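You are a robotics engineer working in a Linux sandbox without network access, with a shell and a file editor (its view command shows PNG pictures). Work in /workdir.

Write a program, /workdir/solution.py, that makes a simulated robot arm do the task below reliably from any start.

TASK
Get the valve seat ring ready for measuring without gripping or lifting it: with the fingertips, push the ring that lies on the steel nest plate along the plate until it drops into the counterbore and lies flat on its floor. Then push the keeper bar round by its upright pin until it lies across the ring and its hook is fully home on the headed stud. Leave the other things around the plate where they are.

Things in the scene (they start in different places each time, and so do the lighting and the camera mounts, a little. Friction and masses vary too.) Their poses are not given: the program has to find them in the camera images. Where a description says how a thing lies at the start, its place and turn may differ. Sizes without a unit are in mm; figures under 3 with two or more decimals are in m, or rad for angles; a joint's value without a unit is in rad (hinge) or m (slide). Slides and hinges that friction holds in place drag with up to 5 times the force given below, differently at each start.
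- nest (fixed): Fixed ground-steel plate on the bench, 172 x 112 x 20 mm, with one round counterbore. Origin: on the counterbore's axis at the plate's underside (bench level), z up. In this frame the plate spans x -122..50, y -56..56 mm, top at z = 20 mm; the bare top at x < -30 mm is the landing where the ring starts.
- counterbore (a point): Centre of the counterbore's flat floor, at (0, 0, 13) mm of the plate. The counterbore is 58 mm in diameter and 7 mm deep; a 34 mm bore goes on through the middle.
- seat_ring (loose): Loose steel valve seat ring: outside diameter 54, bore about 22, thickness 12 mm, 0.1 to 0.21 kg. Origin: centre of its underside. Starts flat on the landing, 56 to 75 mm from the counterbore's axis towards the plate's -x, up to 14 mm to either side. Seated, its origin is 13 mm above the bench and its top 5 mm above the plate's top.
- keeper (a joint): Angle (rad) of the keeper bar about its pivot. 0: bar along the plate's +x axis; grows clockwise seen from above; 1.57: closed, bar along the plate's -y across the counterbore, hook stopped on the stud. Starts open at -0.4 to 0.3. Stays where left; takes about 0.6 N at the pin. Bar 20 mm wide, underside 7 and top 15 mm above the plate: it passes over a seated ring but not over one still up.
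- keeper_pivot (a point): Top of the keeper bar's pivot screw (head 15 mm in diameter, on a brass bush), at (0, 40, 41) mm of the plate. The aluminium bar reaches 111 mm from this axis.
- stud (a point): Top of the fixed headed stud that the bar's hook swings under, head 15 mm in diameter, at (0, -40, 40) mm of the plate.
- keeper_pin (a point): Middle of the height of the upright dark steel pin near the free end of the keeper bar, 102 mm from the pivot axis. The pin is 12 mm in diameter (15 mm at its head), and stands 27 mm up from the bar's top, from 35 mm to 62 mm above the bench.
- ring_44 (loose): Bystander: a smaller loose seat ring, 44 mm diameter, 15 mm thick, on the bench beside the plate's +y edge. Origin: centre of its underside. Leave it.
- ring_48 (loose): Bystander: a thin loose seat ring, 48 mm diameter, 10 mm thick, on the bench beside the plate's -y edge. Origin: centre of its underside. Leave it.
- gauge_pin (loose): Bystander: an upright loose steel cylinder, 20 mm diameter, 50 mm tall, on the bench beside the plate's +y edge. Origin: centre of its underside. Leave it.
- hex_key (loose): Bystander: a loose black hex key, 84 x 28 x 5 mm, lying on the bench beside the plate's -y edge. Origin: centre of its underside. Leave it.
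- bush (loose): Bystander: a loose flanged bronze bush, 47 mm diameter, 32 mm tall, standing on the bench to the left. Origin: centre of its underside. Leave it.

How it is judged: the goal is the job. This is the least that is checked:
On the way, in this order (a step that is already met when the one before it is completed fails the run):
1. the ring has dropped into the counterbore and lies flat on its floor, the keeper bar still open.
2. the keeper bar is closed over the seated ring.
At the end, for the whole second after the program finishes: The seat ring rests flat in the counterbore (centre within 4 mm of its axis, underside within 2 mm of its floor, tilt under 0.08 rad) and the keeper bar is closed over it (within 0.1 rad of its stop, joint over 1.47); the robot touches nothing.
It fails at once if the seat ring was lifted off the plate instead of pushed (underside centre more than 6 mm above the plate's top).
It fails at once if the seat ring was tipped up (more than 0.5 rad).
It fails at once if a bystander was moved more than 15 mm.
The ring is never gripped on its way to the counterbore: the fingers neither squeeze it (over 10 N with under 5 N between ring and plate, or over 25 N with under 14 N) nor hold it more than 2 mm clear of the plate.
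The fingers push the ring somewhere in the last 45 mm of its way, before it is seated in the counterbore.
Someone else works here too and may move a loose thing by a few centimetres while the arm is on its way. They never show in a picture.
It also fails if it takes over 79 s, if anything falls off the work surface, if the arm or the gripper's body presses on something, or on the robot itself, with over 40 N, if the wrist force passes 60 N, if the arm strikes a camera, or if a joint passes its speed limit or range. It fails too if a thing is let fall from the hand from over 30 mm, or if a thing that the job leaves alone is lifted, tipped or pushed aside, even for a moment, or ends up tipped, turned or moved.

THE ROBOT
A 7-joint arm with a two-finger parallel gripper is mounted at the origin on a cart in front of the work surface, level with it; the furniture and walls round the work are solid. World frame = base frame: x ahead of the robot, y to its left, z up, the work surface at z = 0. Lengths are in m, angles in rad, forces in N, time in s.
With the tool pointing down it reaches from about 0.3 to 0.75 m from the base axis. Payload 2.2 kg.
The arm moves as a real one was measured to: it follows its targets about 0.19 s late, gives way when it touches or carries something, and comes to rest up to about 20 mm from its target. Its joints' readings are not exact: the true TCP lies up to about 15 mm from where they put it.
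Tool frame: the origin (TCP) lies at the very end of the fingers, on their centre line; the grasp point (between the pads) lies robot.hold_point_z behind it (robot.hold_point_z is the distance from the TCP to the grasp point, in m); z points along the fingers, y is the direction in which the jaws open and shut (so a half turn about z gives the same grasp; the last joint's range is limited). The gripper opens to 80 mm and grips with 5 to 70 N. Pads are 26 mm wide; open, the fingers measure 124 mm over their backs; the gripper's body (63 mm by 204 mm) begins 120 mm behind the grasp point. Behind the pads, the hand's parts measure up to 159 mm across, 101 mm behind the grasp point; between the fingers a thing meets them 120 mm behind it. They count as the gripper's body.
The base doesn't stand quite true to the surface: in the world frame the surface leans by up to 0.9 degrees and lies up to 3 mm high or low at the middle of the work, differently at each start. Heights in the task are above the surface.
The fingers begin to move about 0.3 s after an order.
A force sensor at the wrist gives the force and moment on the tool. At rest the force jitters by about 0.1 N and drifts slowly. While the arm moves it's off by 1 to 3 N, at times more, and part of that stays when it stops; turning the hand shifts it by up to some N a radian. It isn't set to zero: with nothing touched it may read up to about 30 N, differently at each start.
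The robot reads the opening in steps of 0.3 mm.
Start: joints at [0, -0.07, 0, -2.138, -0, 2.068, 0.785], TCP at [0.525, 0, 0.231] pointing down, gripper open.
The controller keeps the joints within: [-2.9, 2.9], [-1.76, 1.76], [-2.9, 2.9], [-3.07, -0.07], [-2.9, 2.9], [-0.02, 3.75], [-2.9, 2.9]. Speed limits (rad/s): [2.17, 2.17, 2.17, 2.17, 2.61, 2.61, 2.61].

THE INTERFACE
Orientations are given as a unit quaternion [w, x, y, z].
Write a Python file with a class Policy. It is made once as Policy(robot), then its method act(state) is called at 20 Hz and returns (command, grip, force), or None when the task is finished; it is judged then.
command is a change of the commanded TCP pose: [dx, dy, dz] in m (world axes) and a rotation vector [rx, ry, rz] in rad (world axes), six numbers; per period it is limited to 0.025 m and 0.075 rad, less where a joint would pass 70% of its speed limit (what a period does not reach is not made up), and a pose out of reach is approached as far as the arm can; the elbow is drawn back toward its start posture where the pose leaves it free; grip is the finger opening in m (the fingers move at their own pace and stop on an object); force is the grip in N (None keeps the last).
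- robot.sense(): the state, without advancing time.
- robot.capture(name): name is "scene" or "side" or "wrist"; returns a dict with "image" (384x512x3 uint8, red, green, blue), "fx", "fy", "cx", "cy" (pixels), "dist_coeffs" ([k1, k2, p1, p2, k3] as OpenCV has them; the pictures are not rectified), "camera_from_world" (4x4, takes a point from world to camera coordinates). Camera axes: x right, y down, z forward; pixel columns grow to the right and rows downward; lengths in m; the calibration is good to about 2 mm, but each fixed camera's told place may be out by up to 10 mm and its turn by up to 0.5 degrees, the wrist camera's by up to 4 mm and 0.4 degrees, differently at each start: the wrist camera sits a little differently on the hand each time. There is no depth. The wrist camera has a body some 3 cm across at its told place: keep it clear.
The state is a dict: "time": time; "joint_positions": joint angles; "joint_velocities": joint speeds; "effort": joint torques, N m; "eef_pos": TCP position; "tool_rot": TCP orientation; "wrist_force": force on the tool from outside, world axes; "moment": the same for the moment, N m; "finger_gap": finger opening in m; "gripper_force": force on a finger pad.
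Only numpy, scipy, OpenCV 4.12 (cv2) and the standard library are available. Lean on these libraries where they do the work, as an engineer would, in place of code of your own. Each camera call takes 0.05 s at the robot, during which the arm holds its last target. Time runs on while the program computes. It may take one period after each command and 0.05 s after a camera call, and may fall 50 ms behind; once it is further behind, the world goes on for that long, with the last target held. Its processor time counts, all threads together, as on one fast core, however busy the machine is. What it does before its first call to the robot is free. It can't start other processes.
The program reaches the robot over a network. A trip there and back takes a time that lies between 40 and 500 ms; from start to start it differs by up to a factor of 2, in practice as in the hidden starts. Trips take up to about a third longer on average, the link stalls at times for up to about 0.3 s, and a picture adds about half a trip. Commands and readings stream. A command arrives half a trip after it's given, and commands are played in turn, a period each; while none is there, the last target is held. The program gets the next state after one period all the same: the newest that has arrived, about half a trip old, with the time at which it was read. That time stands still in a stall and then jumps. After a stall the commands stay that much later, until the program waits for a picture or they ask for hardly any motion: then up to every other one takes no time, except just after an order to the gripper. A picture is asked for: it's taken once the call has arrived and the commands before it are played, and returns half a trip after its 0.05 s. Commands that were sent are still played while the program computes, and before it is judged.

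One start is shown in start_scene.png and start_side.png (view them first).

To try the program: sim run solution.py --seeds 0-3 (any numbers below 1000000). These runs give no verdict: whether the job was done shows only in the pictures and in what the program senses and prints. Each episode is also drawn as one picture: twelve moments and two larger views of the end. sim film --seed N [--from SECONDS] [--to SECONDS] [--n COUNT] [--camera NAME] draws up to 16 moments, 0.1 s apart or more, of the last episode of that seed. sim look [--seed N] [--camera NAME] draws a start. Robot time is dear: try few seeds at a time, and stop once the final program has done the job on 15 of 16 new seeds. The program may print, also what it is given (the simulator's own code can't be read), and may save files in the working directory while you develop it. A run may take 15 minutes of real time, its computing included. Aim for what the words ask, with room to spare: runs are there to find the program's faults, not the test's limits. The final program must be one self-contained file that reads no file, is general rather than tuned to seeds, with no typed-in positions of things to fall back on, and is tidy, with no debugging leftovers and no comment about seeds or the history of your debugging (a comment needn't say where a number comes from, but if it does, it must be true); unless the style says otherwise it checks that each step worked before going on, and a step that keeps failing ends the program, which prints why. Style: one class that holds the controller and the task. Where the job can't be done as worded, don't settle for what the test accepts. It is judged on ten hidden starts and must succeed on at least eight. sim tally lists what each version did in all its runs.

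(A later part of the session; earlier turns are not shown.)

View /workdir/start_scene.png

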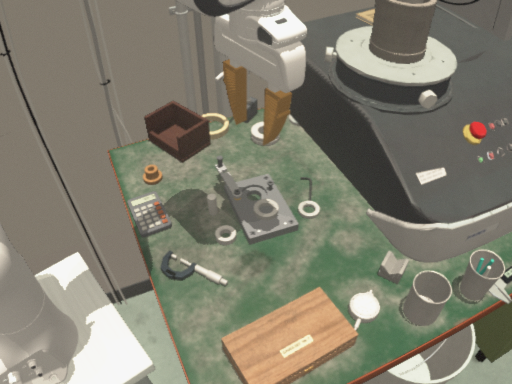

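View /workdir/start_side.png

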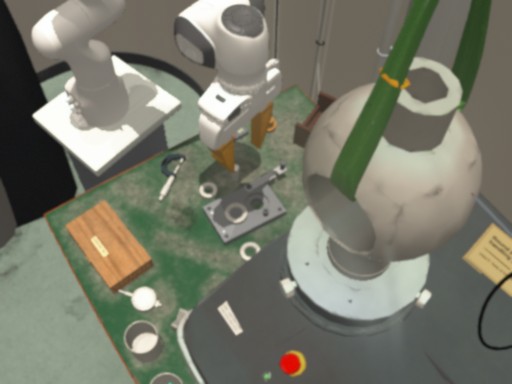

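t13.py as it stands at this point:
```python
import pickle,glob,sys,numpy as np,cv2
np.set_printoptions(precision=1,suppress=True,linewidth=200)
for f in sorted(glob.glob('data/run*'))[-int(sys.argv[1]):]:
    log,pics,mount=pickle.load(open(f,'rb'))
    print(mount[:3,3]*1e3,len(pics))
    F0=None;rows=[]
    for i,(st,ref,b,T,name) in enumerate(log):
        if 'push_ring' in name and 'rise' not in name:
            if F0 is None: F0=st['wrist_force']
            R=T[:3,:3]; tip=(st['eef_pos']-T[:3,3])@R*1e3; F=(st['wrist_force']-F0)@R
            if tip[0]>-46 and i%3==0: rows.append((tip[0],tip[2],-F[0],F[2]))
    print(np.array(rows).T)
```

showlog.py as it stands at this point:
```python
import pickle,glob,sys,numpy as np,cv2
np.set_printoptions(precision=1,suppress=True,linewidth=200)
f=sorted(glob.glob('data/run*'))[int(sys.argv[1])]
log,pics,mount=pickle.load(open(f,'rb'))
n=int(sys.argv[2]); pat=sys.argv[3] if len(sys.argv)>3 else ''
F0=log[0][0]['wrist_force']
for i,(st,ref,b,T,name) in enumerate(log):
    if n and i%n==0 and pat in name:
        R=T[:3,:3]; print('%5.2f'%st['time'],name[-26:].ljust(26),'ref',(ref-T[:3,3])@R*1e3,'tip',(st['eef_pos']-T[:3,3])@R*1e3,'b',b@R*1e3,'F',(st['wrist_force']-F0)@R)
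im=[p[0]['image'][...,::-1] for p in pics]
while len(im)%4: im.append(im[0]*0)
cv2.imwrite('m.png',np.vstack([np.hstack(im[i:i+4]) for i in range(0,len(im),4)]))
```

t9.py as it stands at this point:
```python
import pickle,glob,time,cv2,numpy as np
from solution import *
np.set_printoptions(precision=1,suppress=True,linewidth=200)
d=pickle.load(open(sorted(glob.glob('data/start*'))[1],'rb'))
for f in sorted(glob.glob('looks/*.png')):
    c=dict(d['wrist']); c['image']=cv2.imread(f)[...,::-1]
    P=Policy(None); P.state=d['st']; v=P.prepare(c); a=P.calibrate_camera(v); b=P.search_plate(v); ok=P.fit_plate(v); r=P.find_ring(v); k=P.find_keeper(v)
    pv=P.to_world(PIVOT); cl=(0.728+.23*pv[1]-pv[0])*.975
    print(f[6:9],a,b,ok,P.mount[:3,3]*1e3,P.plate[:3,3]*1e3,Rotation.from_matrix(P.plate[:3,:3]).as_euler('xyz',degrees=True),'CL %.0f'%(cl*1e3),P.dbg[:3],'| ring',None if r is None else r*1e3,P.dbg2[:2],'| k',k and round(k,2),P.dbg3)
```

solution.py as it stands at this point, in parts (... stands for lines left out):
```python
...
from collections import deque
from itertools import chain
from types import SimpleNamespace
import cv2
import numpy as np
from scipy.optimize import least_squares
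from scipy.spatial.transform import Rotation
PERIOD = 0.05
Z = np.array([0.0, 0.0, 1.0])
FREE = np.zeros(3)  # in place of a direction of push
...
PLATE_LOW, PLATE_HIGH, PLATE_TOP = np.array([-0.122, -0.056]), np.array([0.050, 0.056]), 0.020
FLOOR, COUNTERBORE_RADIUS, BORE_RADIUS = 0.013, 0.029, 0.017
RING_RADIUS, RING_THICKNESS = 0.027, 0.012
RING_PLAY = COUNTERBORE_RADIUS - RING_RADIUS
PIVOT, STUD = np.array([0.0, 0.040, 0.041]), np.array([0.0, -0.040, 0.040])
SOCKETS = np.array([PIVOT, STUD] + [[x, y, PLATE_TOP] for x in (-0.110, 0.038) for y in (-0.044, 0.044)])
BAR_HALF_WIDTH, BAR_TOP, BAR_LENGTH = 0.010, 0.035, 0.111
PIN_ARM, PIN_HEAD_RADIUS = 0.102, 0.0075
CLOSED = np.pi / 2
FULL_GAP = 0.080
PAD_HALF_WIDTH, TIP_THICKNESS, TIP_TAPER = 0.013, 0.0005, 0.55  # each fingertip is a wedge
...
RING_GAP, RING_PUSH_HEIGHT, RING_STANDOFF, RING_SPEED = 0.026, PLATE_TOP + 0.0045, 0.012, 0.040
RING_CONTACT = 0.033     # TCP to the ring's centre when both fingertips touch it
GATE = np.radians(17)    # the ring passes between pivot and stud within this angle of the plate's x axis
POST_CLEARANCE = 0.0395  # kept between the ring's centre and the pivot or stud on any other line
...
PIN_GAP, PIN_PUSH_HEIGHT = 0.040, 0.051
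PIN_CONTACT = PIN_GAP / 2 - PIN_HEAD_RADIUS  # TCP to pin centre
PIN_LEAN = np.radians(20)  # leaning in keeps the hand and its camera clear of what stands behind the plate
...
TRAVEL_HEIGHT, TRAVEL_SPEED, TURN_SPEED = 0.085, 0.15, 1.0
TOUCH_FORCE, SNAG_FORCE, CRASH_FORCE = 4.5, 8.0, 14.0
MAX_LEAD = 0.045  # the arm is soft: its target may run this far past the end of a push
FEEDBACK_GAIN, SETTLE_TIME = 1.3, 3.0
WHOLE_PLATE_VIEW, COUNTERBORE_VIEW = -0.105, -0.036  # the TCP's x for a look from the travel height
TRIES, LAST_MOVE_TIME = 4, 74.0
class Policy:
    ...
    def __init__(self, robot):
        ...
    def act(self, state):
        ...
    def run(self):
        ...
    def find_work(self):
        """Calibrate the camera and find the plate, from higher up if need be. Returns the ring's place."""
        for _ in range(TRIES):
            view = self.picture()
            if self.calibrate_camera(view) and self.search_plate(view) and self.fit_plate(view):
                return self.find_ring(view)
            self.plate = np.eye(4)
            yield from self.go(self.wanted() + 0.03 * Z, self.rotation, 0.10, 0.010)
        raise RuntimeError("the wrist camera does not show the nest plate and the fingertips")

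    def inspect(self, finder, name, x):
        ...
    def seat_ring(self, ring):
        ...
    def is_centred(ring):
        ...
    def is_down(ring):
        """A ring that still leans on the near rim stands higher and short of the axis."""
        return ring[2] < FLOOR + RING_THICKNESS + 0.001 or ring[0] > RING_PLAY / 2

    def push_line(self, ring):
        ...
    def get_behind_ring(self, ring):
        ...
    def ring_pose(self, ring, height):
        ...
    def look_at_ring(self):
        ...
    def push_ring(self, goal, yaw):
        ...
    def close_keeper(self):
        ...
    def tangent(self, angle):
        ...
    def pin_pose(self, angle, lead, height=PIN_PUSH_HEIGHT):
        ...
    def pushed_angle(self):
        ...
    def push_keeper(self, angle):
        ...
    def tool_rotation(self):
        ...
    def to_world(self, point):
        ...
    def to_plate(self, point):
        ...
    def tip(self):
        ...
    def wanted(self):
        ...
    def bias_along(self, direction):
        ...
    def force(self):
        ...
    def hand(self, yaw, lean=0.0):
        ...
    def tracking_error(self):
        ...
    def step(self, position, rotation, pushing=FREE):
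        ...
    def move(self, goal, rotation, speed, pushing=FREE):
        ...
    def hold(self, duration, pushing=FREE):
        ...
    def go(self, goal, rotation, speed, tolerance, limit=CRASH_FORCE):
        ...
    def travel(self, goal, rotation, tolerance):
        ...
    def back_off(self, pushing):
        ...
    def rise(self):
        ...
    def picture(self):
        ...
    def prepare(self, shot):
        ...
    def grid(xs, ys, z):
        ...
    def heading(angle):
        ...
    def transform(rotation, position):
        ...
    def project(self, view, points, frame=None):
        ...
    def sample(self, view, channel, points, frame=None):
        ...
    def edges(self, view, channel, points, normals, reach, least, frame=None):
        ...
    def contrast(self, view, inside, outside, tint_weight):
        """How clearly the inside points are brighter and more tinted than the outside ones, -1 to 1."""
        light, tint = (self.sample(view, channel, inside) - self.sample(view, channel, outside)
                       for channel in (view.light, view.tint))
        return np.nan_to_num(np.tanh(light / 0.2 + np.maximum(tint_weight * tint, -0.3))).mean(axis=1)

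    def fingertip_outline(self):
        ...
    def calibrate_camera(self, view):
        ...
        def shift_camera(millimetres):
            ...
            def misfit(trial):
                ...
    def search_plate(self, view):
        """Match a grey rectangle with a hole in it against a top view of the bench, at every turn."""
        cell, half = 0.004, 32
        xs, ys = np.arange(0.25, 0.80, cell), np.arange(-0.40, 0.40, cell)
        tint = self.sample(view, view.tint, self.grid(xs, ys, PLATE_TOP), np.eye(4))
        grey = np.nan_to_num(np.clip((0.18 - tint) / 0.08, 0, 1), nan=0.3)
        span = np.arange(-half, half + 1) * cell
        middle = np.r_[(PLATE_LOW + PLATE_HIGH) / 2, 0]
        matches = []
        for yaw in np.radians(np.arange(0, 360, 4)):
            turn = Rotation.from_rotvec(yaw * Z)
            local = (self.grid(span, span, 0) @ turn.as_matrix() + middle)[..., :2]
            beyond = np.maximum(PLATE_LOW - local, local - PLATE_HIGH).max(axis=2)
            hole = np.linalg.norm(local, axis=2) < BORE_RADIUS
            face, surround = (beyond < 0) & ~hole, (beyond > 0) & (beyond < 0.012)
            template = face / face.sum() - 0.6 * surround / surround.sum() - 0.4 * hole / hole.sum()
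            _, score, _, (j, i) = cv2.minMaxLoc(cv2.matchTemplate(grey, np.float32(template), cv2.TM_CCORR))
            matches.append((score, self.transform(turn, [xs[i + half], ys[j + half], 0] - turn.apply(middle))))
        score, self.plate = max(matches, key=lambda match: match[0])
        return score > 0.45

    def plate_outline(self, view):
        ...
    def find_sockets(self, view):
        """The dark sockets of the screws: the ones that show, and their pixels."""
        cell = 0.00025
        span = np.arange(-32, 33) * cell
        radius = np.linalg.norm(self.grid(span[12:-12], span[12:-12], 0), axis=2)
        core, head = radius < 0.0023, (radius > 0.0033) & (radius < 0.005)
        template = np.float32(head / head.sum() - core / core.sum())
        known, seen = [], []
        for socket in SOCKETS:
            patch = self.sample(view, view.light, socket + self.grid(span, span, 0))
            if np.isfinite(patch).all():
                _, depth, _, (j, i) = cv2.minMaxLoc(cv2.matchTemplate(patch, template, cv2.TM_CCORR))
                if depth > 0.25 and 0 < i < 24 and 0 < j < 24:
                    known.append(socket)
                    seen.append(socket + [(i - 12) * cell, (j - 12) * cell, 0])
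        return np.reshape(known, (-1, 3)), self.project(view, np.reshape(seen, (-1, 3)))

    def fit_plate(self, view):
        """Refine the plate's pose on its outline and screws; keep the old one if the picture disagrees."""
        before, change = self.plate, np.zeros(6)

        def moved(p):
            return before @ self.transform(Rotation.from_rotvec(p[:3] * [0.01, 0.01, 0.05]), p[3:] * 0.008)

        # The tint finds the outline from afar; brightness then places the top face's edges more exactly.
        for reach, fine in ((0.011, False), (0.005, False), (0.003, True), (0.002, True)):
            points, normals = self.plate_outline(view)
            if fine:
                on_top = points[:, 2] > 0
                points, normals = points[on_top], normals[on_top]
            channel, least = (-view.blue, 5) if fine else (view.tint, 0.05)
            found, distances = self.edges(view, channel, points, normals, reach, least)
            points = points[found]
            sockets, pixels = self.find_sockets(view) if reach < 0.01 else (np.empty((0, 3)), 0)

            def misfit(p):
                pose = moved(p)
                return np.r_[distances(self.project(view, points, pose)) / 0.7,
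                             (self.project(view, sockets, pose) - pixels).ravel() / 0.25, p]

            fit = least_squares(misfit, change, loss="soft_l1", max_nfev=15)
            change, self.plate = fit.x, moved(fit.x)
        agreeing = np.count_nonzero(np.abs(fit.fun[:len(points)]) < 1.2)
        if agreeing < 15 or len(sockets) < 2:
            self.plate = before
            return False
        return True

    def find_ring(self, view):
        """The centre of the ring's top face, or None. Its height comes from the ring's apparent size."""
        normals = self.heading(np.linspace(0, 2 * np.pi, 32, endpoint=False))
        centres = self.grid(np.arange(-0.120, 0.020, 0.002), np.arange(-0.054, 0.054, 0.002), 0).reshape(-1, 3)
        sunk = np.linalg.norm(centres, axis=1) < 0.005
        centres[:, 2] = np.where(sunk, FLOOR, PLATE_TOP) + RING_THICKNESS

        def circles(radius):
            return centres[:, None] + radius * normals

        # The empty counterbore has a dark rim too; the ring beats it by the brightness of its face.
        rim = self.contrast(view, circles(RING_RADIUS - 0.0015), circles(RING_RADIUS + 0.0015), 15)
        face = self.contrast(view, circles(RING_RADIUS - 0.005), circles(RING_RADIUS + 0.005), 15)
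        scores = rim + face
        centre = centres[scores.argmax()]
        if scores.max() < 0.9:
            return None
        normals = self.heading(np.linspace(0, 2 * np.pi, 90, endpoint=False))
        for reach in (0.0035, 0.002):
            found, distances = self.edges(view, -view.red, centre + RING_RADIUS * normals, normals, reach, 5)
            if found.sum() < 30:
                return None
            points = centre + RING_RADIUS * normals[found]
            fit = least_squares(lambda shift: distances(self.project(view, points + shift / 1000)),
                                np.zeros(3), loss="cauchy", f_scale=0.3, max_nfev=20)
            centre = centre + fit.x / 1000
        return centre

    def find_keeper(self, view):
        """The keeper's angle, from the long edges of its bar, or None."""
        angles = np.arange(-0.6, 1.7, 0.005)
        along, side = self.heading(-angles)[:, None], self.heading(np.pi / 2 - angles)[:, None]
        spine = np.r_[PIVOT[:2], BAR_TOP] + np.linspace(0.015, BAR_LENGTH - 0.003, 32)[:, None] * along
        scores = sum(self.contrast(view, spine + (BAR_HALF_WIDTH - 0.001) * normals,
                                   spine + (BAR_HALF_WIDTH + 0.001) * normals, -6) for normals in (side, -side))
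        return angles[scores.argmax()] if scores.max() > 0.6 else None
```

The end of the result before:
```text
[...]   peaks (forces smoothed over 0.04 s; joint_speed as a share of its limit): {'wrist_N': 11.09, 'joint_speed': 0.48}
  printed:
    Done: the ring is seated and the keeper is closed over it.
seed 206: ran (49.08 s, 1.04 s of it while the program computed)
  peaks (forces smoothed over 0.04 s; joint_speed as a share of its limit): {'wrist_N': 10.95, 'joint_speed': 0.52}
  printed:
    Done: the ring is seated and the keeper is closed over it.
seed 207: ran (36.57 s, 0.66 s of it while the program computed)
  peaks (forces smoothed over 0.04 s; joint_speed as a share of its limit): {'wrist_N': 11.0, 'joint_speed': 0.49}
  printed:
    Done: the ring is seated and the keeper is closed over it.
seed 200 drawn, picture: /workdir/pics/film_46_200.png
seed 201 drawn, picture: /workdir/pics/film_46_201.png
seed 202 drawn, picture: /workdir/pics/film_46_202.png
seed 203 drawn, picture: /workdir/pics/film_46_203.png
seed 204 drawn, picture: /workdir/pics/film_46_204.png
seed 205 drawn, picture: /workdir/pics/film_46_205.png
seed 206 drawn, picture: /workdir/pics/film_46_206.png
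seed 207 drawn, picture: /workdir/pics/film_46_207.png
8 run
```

```bash
cd /workdir; sim run dev.py --seeds 206; python3 t13.py 1; python3 showlog.py -1 0
```

View /workdir/m.png

```text
seed 206: ran (49.14 s, 1.11 s of it while the program computed)
  peaks (forces smoothed over 0.04 s; joint_speed as a share of its limit): {'wrist_N': 10.95, 'joint_speed': 0.52}
  printed:
    mount [-0.8 -2.5  1.2]
    t0.3 True plate [556.8  45.2   1.9] [-2.  -0.2 46.7] tip [-55.2 -14.4 223.6] 
         ring [-80.   14.2  31.2] 
    t3.5 True plate [555.1  52.1   0.9] [-1.4 -0.1 47.1] tip [-130.8   18.7   74.1] 
         ring [-80.1  14.3  31.2] 
    t5.8 True plate [555.1  53.    1. ] [-1.1 -0.2 47.1] tip [-125.7   21.9   42.5] 
         ring [-80.1  14.3  31.3] 
    t8.2 True plate [555.   53.3   0.7] [-1.3 -0.1 47.1] tip [-124.4   21.3   25.6] 
         ring None 
    t11.1 True plate [555.6  51.    1. ] [-1.4  0.1 47. ] tip [-103.7    2.2   84.2] 
         ring [-80.1  14.2  30.9] 
    t13.5 True plate [555.4  52.    1.2] [-1.3 -0.2 47. ] tip [-124.3   21.    73.2] 
         ring [-80.2  14.4  31. ] 
    t17.5 True plate [555.2  53.    1. ] [-1.4 -0.1 47.1] tip [-124.5   20.6   40.8] 
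         ring [-80.1  14.2  31.5] 
    t19.9 True plate [555.   53.4   0.9] [-1.1 -0.3 47.1] tip [-124.    21.1   24.3] 
         ring [-79.9  14.2  31.5] 
    t27.7 True plate [555.5  50.8   1. ] [-1.3 -0.  47. ] tip [-107.     3.4   86.1] 
         ring [ 1.9  0.5 24.2] 
    t30.0 True plate [556.9  50.2   1.6] [-1.5 -0.1 46.9] tip [-37.4   1.1  83.5] 
         ring [ 1.8  0.4 23.7] 
    t31.0 True plate [556.9  50.1   1.6] [-1.5 -0.1 46.9] tip [-36.6  -0.2  84.4] 
         keeper 0.08 
    t47.6 True plate [557.   50.3   1.7] [-1.5 -0.1 47. ] tip [-36.9   3.   88.4] 
         keeper 1.57 
    Done: the ring is seated and the keeper is closed over it.
seed 206 drawn, picture: /workdir/pics/film_47_206.png
1 run
[-0.8 -2.5  1.2] 12
[[-42.1 -37.6 -35.  -33.5 -32.8 -31.7 -30.5 -30.1 -29.9 -29.7 -29.9]
 [ 24.3  23.7  23.2  23.   23.1  23.3  23.4  23.4  23.4  23.4  23.4]
 [  0.6   0.2   0.2   0.6   0.6   0.6   0.8   1.2   1.4   1.5   1.4]
 [  0.1  -0.4  -0.5  -0.2  -0.4  -0.4  -0.2  -0.3  -0.3  -0.3  -0.1]]
```

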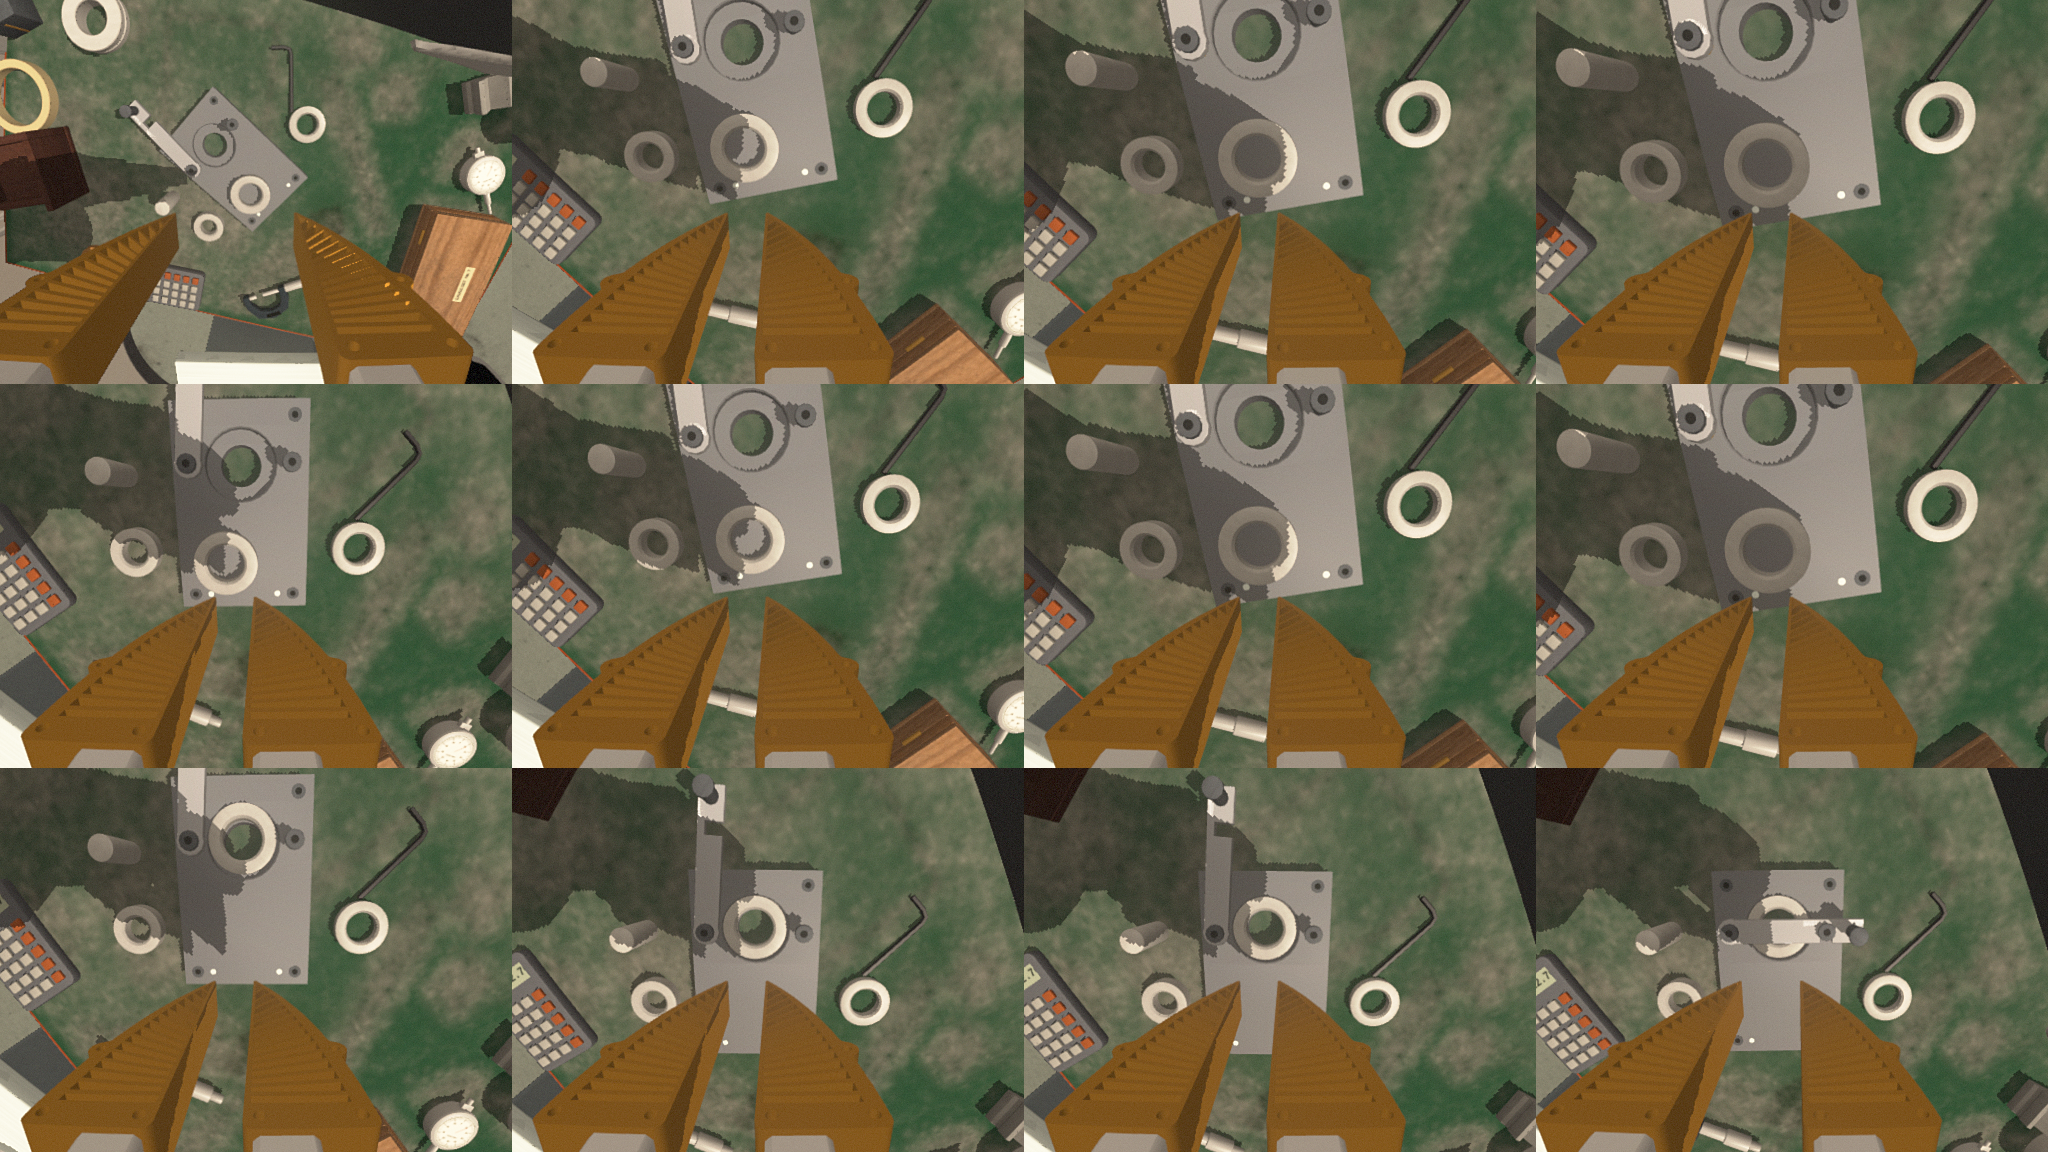

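```bash
cd /workdir; cat > t16.py <<'E'
import pickle,glob,sys,numpy as np,cv2
from solution import *
np.set_printoptions(precision=2,suppress=True,linewidth=200)
n=Policy.heading(np.linspace(0,2*np.pi,32,endpoint=False))
C=Policy.grid(np.arange(-.12,.02,.002),np.arange(-.054,.054,.002),0).reshape(-1,3); sunk=np.linalg.norm(C,axis=1)<.005; C[:,2]=np.where(sunk,.025,.032)
V={}
def add(name,s,b):
    d=np.linalg.norm((C-b)[:,:2],axis=1); V.setdefault(name,[]).append((s[d<.003].max(),s[d>.02].max(),s[d<.003].max()-s[d>.005].max()))
def one(P,v):
    S={r:[P.sample(v,c,C[:,None]+r*n) for c in(v.light,v.tint)] for r in (.0255,.0285,.022,.032,.012,.020)}
    def con(a,b,lf,w,tf=-.3):
        return np.nan_to_num(np.tanh(np.maximum((S[a][0]-S[b][0])/.2,lf)+np.maximum(w*(S[a][1]-S[b][1]),tf))).mean(1)
    cur=con(.0255,.0285,-9,15)+con(.022,.032,-9,15)
    new=con(.0255,.0285,-.3,15)+con(.022,.032,-.3,15)+con(.020,.012,-.3,15)
    b=C[new.argmax()]
    add('cur',cur/2,b)
    for lf in(-.3,0):
      for w in (15,25):
        add('2 %s %s'%(lf,w),(con(.0255,.0285,lf,w)+con(.022,.032,lf,w))/2,b)
        add('3 %s %s'%(lf,w),(con(.0255,.0285,lf,w)+con(.022,.032,lf,w)+con(.02,.012,lf,w))/3,b)
for f in sorted(glob.glob('data/run*')):
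    log,pics,mount=pickle.load(open(f,'rb')); P=Policy(None); P.mount=mount
    for k,(c,st,T) in enumerate(pics[2:]):
        P.plate=T; v=P.prepare(c); P.fit_plate(v)
        a=P.find_keeper(v)
        if a is None or a<.6: one(P,v)
for k,r in V.items():
    r=np.array(r); print(k,len(r),'true',np.sort(r[:,0])[:5],'false',np.sort(r[:,1])[-4:],'gap',np.sort(r[:,2])[:3])
E
python3 t16.py
```

```text
cur 176 true [0.44 0.46 0.57 0.61 0.7 ] false [0.56 0.57 0.57 0.57] gap [-0.    0.02  0.1 ]
2 -0.3 15 176 true [0.69 0.73 0.74 0.74 0.77] false [0.59 0.6  0.6  0.6 ] gap [0.22 0.23 0.23]
3 -0.3 15 176 true [0.77 0.79 0.81 0.81 0.82] false [0.66 0.66 0.69 0.71] gap [0.15 0.15 0.16]
2 -0.3 25 176 true [0.72 0.75 0.77 0.8  0.8 ] false [0.6 0.6 0.6 0.6] gap [0.22 0.23 0.23]
3 -0.3 25 176 true [0.77 0.82 0.82 0.83 0.86] false [0.66 0.66 0.69 0.71] gap [0.14 0.16 0.17]
2 0 15 176 true [0.73 0.76 0.77 0.79 0.79] false [0.61 0.61 0.61 0.61] gap [0.2  0.22 0.23]
3 0 15 176 true [0.77 0.82 0.82 0.83 0.84] false [0.68 0.69 0.7  0.72] gap [0.13 0.13 0.15]
2 0 25 176 true [0.76 0.76 0.78 0.8  0.81] false [0.62 0.63 0.63 0.63] gap [0.21 0.21 0.21]
3 0 25 176 true [0.77 0.83 0.84 0.84 0.86] false [0.69 0.69 0.7  0.73] gap [0.12 0.14 0.16]
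```

```bash
cd /workdir; cat > edit.py <<'E'
s=open('solution.py').read()
def rep(a,b):
    global s
    assert s.count(a)==1,a
    s=s.replace(a,b)
rep('''        """How clearly the inside points are brighter and more tinted than the outside ones, -1 to 1."""''',
'''        """How clearly the inside points are brighter and more tinted than the outside ones, at most 1.

        A shadow's edge or the bench can reverse either cue, so neither may count for much against.
        """''')
rep('''        return np.nan_to_num(np.tanh(light / 0.2 + np.maximum(tint_weight * tint, -0.3))).mean(axis=1)''',
'''        cues = np.maximum(light / 0.2, -0.3) + np.maximum(tint_weight * tint, -0.3)
        return np.nan_to_num(np.tanh(cues)).mean(axis=1)''')
s=s.replace('), 15)\n','), 25)\n')
rep('scores.max() < 0.9','scores.max() < 1.1')
rep('RING_THICKNESS + 0.001 or','RING_THICKNESS + 0.002 or')
rep('the ring beats it by the brightness of its face','the ring beats it by its bright, tinted face')
open('solution.py','w').write(s)
E
python3 edit.py; grep -n "25)" solution.py; cat > t17.py <<'E'
import pickle,glob,sys,numpy as np,cv2
from solution import *
np.set_printoptions(precision=2,suppress=True,linewidth=200)
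R=[];miss=0;N=0
for f in sorted(glob.glob('data/run*')):
    log,pics,mount=pickle.load(open(f,'rb')); P=Policy(None); P.mount=mount
    for k,(c,st,T) in enumerate(pics):
        if k<2: continue
        P.plate=T; v=P.prepare(c); P.fit_plate(v); tip=P.to_plate(st['eef_pos'])
        if k<len(pics)-1 and (P.find_keeper(v) or 0)<.6:
            N+=1; miss+=P.find_ring(v) is None
        if tip[2]>.078 and tip[0]>-.045:
            an=np.arange(-0.6,1.7,.005); al,sd=P.heading(-an)[:,None],P.heading(np.pi/2-an)[:,None]
            sp=np.r_[PIVOT[:2],BAR_TOP]+np.linspace(.015,.108,32)[:,None]*al
            s=sum(P.contrast(v,sp+.009*n,sp+.011*n,-6) for n in(sd,-sd)); a=an[s.argmax()]
            R.append((s.max(),s[abs(an-a)>.1].max(),a))
R=np.array(R); print(N,miss,len(R),np.sort(R[:,0])[:5],np.sort(R[:,1])[-5:],np.sort(R[R[:,2]>1,2])[[0,1,2,-1]])
E
python3 t17.py
```

```text
190:        yield from self.move(end - left * ahead, self.hand(yaw), 0.025)
290:            self.bias = np.clip(self.bias + FEEDBACK_GAIN * PERIOD * error, -0.025, 0.025)
400:        steps = np.arange(-reach, reach + 1e-6, 0.00025)
444:        for channel, reach, least in ((view.orange, 0.010, 0.25), (view.orange, 0.004, 0.25),
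550:        rim = self.contrast(view, circles(RING_RADIUS - 0.0015), circles(RING_RADIUS + 0.0015), 25)
551:        face = self.contrast(view, circles(RING_RADIUS - 0.005), circles(RING_RADIUS + 0.005), 25)
172 0 99 [1.02 1.12 1.16 1.16 1.19] [0.54 0.56 0.56 0.56 0.57] [1.48 1.57 1.57 1.58]
```

```bash
cd /workdir; sed -i 's/if scores.max() > 0.6 else None/if scores.max() > 0.7 else None/' solution.py; sim run solution.py --seeds 300-307 | grep -v -e printed -e drawn
```

```text
seed 300: ran (34.77 s, 0.66 s of it while the program computed)
  peaks (forces smoothed over 0.04 s; joint_speed as a share of its limit): {'wrist_N': 9.05, 'joint_speed': 0.54}
    Done: the ring is seated and the keeper is closed over it.
seed 301: ran (7.83 s, 0.49 s of it while the program computed)
  peaks (forces smoothed over 0.04 s; joint_speed as a share of its limit): {'wrist_N': 0.72, 'joint_speed': 0.1}
    Stopped: the wrist camera does not show the nest plate and the fingertips.
seed 302: ran (38.07 s, 0.77 s of it while the program computed)
  peaks (forces smoothed over 0.04 s; joint_speed as a share of its limit): {'wrist_N': 11.42, 'joint_speed': 0.5}
    Done: the ring is seated and the keeper is closed over it.
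seed 303: ran (33.04 s, 0.7 s of it while the program computed)
  peaks (forces smoothed over 0.04 s; joint_speed as a share of its limit): {'wrist_N': 10.55, 'joint_speed': 0.52}
    Done: the ring is seated and the keeper is closed over it.
seed 304: ran (34.77 s, 0.68 s of it while the program computed)
  peaks (forces smoothed over 0.04 s; joint_speed as a share of its limit): {'wrist_N': 9.69, 'joint_speed': 0.48}
    Done: the ring is seated and the keeper is closed over it.
seed 305: ran (36.01 s, 0.75 s of it while the program computed)
  peaks (forces smoothed over 0.04 s; joint_speed as a share of its limit): {'wrist_N': 10.23, 'joint_speed': 0.48}
    Done: the ring is seated and the keeper is closed over it.
seed 306: ran (36.04 s, 0.67 s of it while the program computed)
  peaks (forces smoothed over 0.04 s; joint_speed as a share of its limit): {'wrist_N': 8.27, 'joint_speed': 0.49}
    Done: the ring is seated and the keeper is closed over it.
seed 307: ran (34.53 s, 0.72 s of it while the program computed)
  peaks (forces smoothed over 0.04 s; joint_speed as a share of its limit): {'wrist_N': 6.48, 'joint_speed': 0.48}
    Done: the ring is seated and the keeper is closed over it.
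8 run
```

```bash
cd /workdir; f=$(sim look --seed 301 --camera wrist | awk '{print $2}'); cp $f looks/301.png; cat > t18.py <<'E'
import pickle,glob,time,cv2,numpy as np,sys
from solution import *
np.set_printoptions(precision=2,suppress=True,linewidth=200)
d=pickle.load(open(sorted(glob.glob('data/start*'))[1],'rb'))
c=dict(d['wrist']); c['image']=cv2.imread('looks/301.png')[...,::-1]
P=Policy(None); P.state=d['st']; v=P.prepare(c); print(P.calibrate_camera(v),P.mount[:3,3]*1e3,P.search_plate(v),P.plate[:3,3],P.fit_plate(v))
g=lambda a:np.dstack([np.clip(np.nan_to_num(a),0,255).astype(np.uint8)]*3)
cv2.imwrite('m.png',np.hstack([c['image'][...,::-1],g(v.tint*600+60),g(v.orange*170)]))
E
python3 t18.py
```

View /workdir/m.png

```text
True [-1.66  0.32  1.45] True [0.55 0.03 0.  ] False
```

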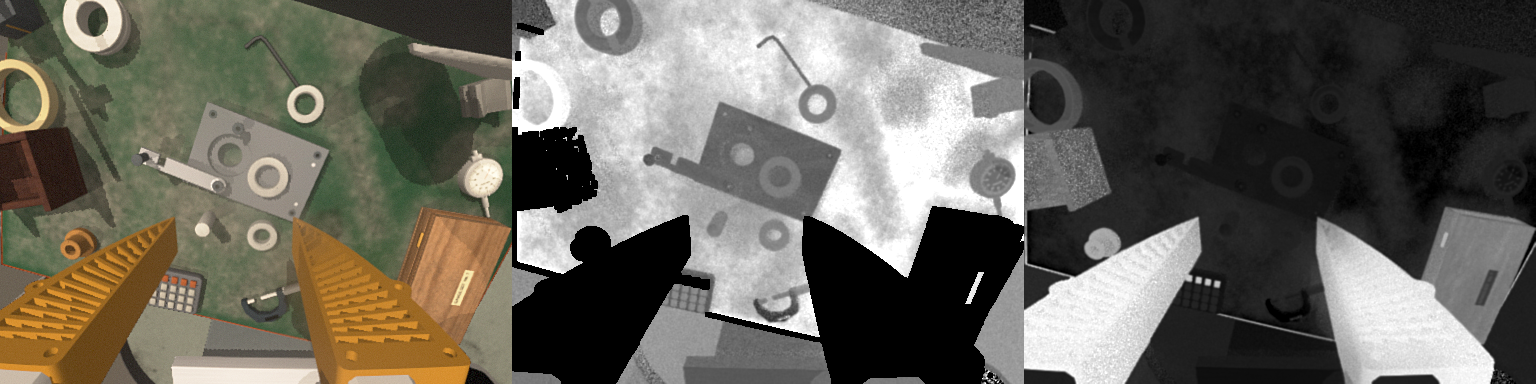

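```bash
cd /workdir; cat >> t18.py <<'E'
print(Rotation.from_matrix(P.plate[:3,:3]).as_euler('xyz',degrees=True),P.plate[:3,3]*1e3)
def depths(P,v):
    cell=.00025; span=np.arange(-32,33)*cell; r=np.linalg.norm(P.grid(span[12:-12],span[12:-12],0),axis=2); core,head=r<.0023,(r>.0033)&(r<.005); t=np.float32(head/head.sum()-core/core.sum()); o=[]
    for s in SOCKETS:
        p=P.sample(v,v.light,s+P.grid(span,span,0))
        if np.isfinite(p).all(): _,dd,_,(j,i)=cv2.minMaxLoc(cv2.matchTemplate(p,t,cv2.TM_CCORR)); o.append((round(dd,2),i-12,j-12))
    return o
o=P.find_sockets
def fs(v): print(depths(P,v)); return o(v)
P.find_sockets=fs; P.fit_plate(v)
for f in sorted(glob.glob('looks/1*.png'))[:60:4]:
    c=dict(d['wrist']); c['image']=cv2.imread(f)[...,::-1]
    P=Policy(None); P.state=d['st']; v=P.prepare(c); P.calibrate_camera(v); P.search_plate(v); P.fit_plate(v); print(f,depths(P,v))
E
python3 t18.py
```

```text
True [-1.66  0.32  1.45] True [0.55 0.03 0.  ] False
[ 0.  0. 68.] [547.49  25.38   0.  ]
[(0.24, 12, -1), (0.18, 1, 0), (0.37, 4, 1), (0.25, -1, 0), (0.0, -1, -12)]
[(0.24, 12, 1), (0.18, 1, 1), (0.37, 3, 0), (0.25, 1, 1), (0.0, 0, -11)]
[(0.23, 12, 4), (0.18, 3, 2), (0.37, 1, 1), (0.25, 2, 3), (0.0, 0, -8)]
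looks/100.png [(0.36, 0, 0), (0.38, 0, 1), (0.41, 0, -1), (0.47, 0, 0), (0.01, -5, 1)]
looks/104.png [(0.32, 0, -1), (0.42, 0, 1), (0.34, 0, -1), (0.47, 1, 1), (0.01, 6, -9)]
looks/108.png [(0.42, 0, 0), (0.47, -1, 1), (0.35, 1, -1), (0.3, 2, 4), (0.53, 0, 0), (0.0, -4, -1)]
looks/112.png [(0.51, 0, 0), (0.52, 0, 1), (0.49, 0, 0), (0.49, 0, 0), (0.57, 0, 1), (0.0, 12, -12)]
looks/116.png [(0.64, 0, 0), (0.69, 0, 0), (0.62, 0, 0), (0.52, 0, 0), (0.59, 1, 0), (0.0, -12, 12)]
looks/120.png [(0.53, 0, 0), (0.62, 0, 1), (0.53, 0, 0), (0.6, 0, 0), (0.14, -1, 12)]
looks/124.png [(0.43, 0, 0), (0.63, -1, 1), (0.62, 1, 0), (0.6, 1, 1), (0.14, -12, 12)]
looks/128.png [(0.45, 0, -1), (0.27, 0, 1), (0.39, 0, -1), (0.33, 1, 2), (0.28, 0, 1), (0.01, 2, 10)]
looks/132.png [(0.49, 0, -1), (0.62, 1, 1), (0.53, 0, 0), (0.5, 1, 0), (0.2, -2, -12)]
looks/136.png [(0.38, 0, 0), (0.37, 0, 0), (0.41, -1, 0), (0.43, 1, 1), (0.0, 12, 12)]
looks/140.png [(0.49, 0, 0), (0.52, 0, 1), (0.47, 0, 0), (0.46, 1, -1), (0.55, 0, -1), (0.0, -12, -10)]
looks/144.png [(0.41, 1, 0), (0.44, -1, 1), (0.36, 0, 0), (0.46, 1, 0), (0.0, -12, -12)]
looks/148.png [(0.41, 0, 0), (0.47, -1, 0), (0.41, 0, 0), (0.53, 0, 0), (0.34, 4, 11)]
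looks/152.png [(0.45, -1, 1), (0.5, 0, 0), (0.45, -1, -1), (0.46, 0, 0), (0.64, 1, 3), (0.01, -12, 12)]
looks/156.png [(0.54, 0, 1), (0.6, -1, 0), (0.47, 0, 0), (0.56, 0, 0), (0.25, 4, 12)]
```

```bash
cd /workdir; cat > edit.py <<'E'
s=open('solution.py').read()
def rep(a,b):
    global s
    assert s.count(a)==1,a
    s=s.replace(a,b)
rep('''            if self.calibrate_camera(view) and self.search_plate(view) and self.fit_plate(view):
                return self.find_ring(view)
''','''            if self.calibrate_camera(view) and self.search_plate(view):
                return self.find_ring(view) if self.fit_plate(view) else None
''')
rep('''from higher up if need be. Returns the ring's place."""''','''from higher up if need be. Returns the ring, if seen."""''')
rep('depth > 0.25 and','depth > 0.13 and')
rep('if agreeing < 15 or len(sockets) < 2:','if agreeing < (15 if len(sockets) >= 2 else 50):')
open('solution.py','w').write(s)
E
python3 edit.py; for s in $(seq 400 499); do f=$(sim look --seed $s --camera wrist | awk '{print $2}'); mv $f looks/$s.png; done; cat > t9.py <<'E'
import pickle,glob,time,cv2,numpy as np
from solution import *
np.set_printoptions(precision=2,suppress=True,linewidth=200)
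d=pickle.load(open(sorted(glob.glob('data/start*'))[1],'rb')); rows=[];ims=[]
for f in sorted(glob.glob('looks/*.png')):
    c=dict(d['wrist']); c['image']=cv2.imread(f)[...,::-1]
    P=Policy(None); P.state=d['st']; v=P.prepare(c); a=P.calibrate_camera(v); b=P.search_plate(v); ok=P.fit_plate(v); r=P.find_ring(v); k=P.find_keeper(v)
    pv=P.to_world(PIVOT); cl=(0.728+.23*pv[1]-pv[0])*.975
    yaw=Rotation.from_matrix(P.plate[:3,:3]).as_euler('xyz',degrees=True)
    odd=not(a and b and ok) or r is None or k is None or not(-.09<r[0]<-.05 and abs(r[1])<.018 and -.42<k<.32 and cl>.165)
    if odd: print(f,a,b,ok,P.mount[:3,3]*1e3,P.plate[:3,3]*1e3,yaw,None if r is None else r*1e3,k,round(cl,3)); ims.append(c['image'][40:300,100:420,::-1])
    rows.append(np.r_[P.mount[:3,3]*1e3,P.plate[:3,3]*1e3,yaw,cl*1e3])
print(len(rows),np.min(rows,0),np.max(rows,0))
while len(ims)%5: ims.append(ims[0]*0)
cv2.imwrite('m.png',np.vstack([np.hstack(ims[i:i+5]) for i in range(0,len(ims),5)]))
E
python3 t9.py
```

View /workdir/m.png

```text
looks/131.png True True True [-2.16 -2.72  0.89] [569.97  63.62   2.46] [-1.18  0.05 39.99] [-81.37  23.6   30.58] 0.1500000000000007 0.201
looks/413.png True True True [-2.3  -1.66  1.23] [606.07  36.13   6.26] [-0.68 -0.2  36.92] [-56.26   8.76  29.74] 0.06000000000000061 0.158
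looks/431.png True False False [ 2.35 -0.32  1.64] [647.9  161.01   0.  ] [ 0.  0. 44.] None None 0.148
looks/450.png True True True [-3.19 -0.95 -1.45] [521.66 -61.89   7.5 ] [-0.59  0.03 39.41] None -0.10499999999999954 0.219
looks/484.png True True True [-2.12 -2.17  0.78] [501.54 -25.59   5.11] [-0.04  0.35 42.64] None 0.1550000000000007 0.248
looks/491.png True True True [-3.   -1.11 -3.16] [602.84  50.42   4.2 ] [-1.36 -0.14 37.44] [-74.07  -8.14  30.15] 0.1700000000000007 0.165
looks/493.png True True True [-0.77  0.66 -0.99] [557.32  89.29   3.36] [-0.58  0.52 61.18] [-74.3  -22.92  31.97] -0.2999999999999997 0.225
161 [  -5.67   -4.62   -3.66  491.25 -111.97    0.     -2.02   -0.55   35.    147.75] [  3.1    3.53   3.86 647.9  161.01   8.71   0.     1.54  71.57 275.48]
```

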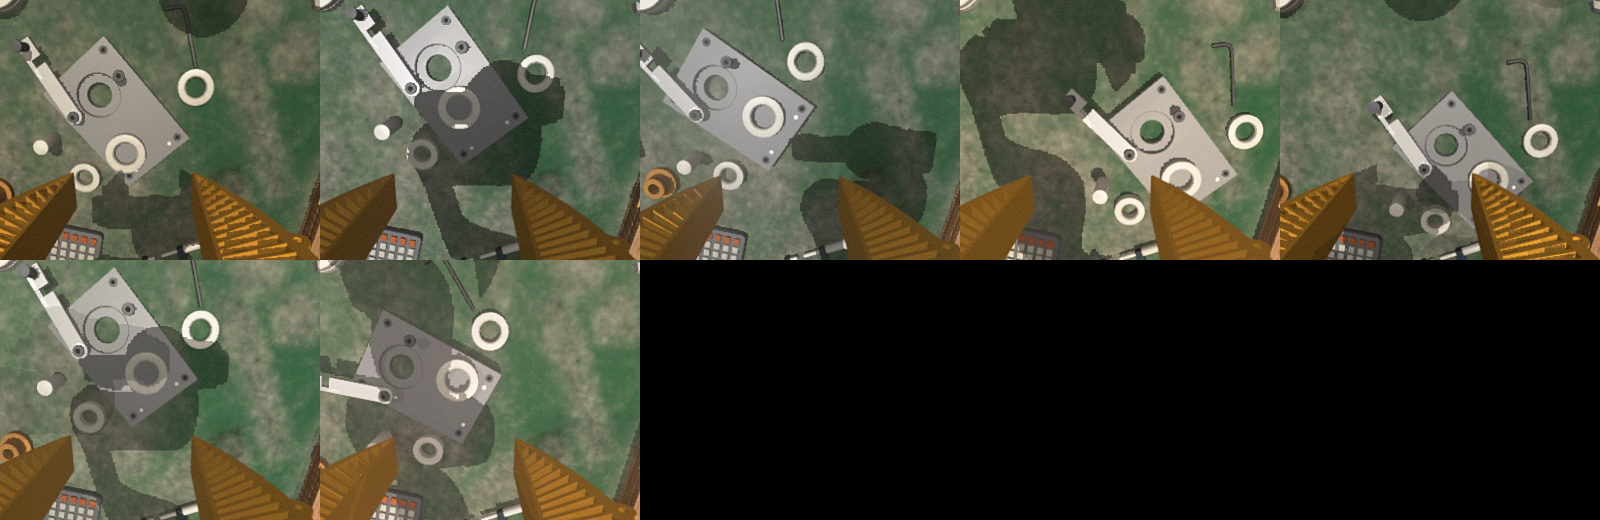

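```bash
cd /workdir; cat > edit.py <<'E'
s=open('solution.py').read()
def rep(a,b):
    global s
    assert s.count(a)==1,a
    s=s.replace(a,b)
rep('''        grey = np.nan_to_num(np.clip((0.18 - tint) / 0.08, 0, 1), nan=0.3)
''','''        # The tint that parts steel from bench depends on the light and its glare, so several are tried.
        greys = [np.nan_to_num(np.clip(0.5 + (level - tint) / 0.04, 0, 1), nan=0.3)
                 for level in (0.02, 0.05, 0.08, 0.11, 0.15)]
''')
rep('''            template = face / face.sum() - 0.6 * surround / surround.sum() - 0.4 * hole / hole.sum()
            _, score, _, (j, i) = cv2.minMaxLoc(cv2.matchTemplate(grey, np.float32(template), cv2.TM_CCORR))
''','''            template = np.float32(face / face.sum() - 0.6 * surround / surround.sum() - 0.4 * hole / hole.sum())
            response = np.max([cv2.matchTemplate(grey, template, cv2.TM_CCORR) for grey in greys], axis=0)
            _, score, _, (j, i) = cv2.minMaxLoc(response)
''')
rep('(view.tint, 0.05)','(view.tint, 0.02)')
open('solution.py','w').write(s)
E
python3 edit.py; python3 t9.py; sed 's/        return score > 0.45/        self.sc=score; self.sc2=max(m[0] for m in matches if np.linalg.norm(m[1]-self.plate)>.5)\n        return score > 0.45/' solution.py > s2.py; python3 - <<'E'
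import pickle,glob,cv2,numpy as np,time
from s2 import *
d=pickle.load(open(sorted(glob.glob('data/start*'))[1],'rb')); R=[]
for f in sorted(glob.glob('looks/*.png')):
    c=dict(d['wrist']); c['image']=cv2.imread(f)[...,::-1]
    P=Policy(None); P.state=d['st']; v=P.prepare(c); P.calibrate_camera(v); t=time.time(); P.search_plate(v); R.append((P.sc,P.sc-P.sc2,time.time()-t))
print(np.sort(R,0)[:5].round(2), np.max(R,0))
E
python3 t17.py
```

```text
looks/131.png True True True [-2.16 -2.72  0.89] [569.99  63.59   2.46] [-1.25  0.11 40.03] [-81.33  23.48  31.25] 0.1500000000000007 0.201
looks/413.png True True True [-2.3  -1.66  1.23] [606.09  36.1    6.38] [-0.74 -0.16 36.88] [-56.3    8.75  29.34] 0.06000000000000061 0.158
looks/450.png True True True [-3.19 -0.95 -1.45] [521.66 -61.89   7.5 ] [-0.59  0.03 39.41] None -0.10499999999999954 0.219
looks/484.png True True True [-2.12 -2.17  0.78] [501.85 -25.59   5.74] [-0.19  0.26 42.65] None 0.1600000000000007 0.248
looks/491.png True True True [-3.   -1.11 -3.16] [602.86  50.39   4.25] [-1.42 -0.08 37.46] [-74.05  -8.11  30.07] 0.1700000000000007 0.165
looks/493.png True True True [-0.77  0.66 -0.99] [557.35  89.27   3.27] [-0.62  0.59 61.19] [-74.38 -22.89  31.89] -0.2999999999999997 0.225
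161 [  -5.67   -4.62   -3.66  491.41 -111.92    0.07   -2.08   -0.63   35.01  158.01] [  3.1    3.53   3.86 606.09 106.68   8.7   -0.08   1.39  71.53 275.37]
[[0.66 0.07 0.14]
 [0.66 0.09 0.14]
 [0.68 0.13 0.15]
 [0.68 0.13 0.15]
 [0.69 0.13 0.15]] [0.89505053 0.3516255  0.15849257]
172 0 99 [1.02 1.12 1.16 1.16 1.19] [0.54 0.56 0.56 0.56 0.57] [1.48 1.57 1.57 1.58]
```

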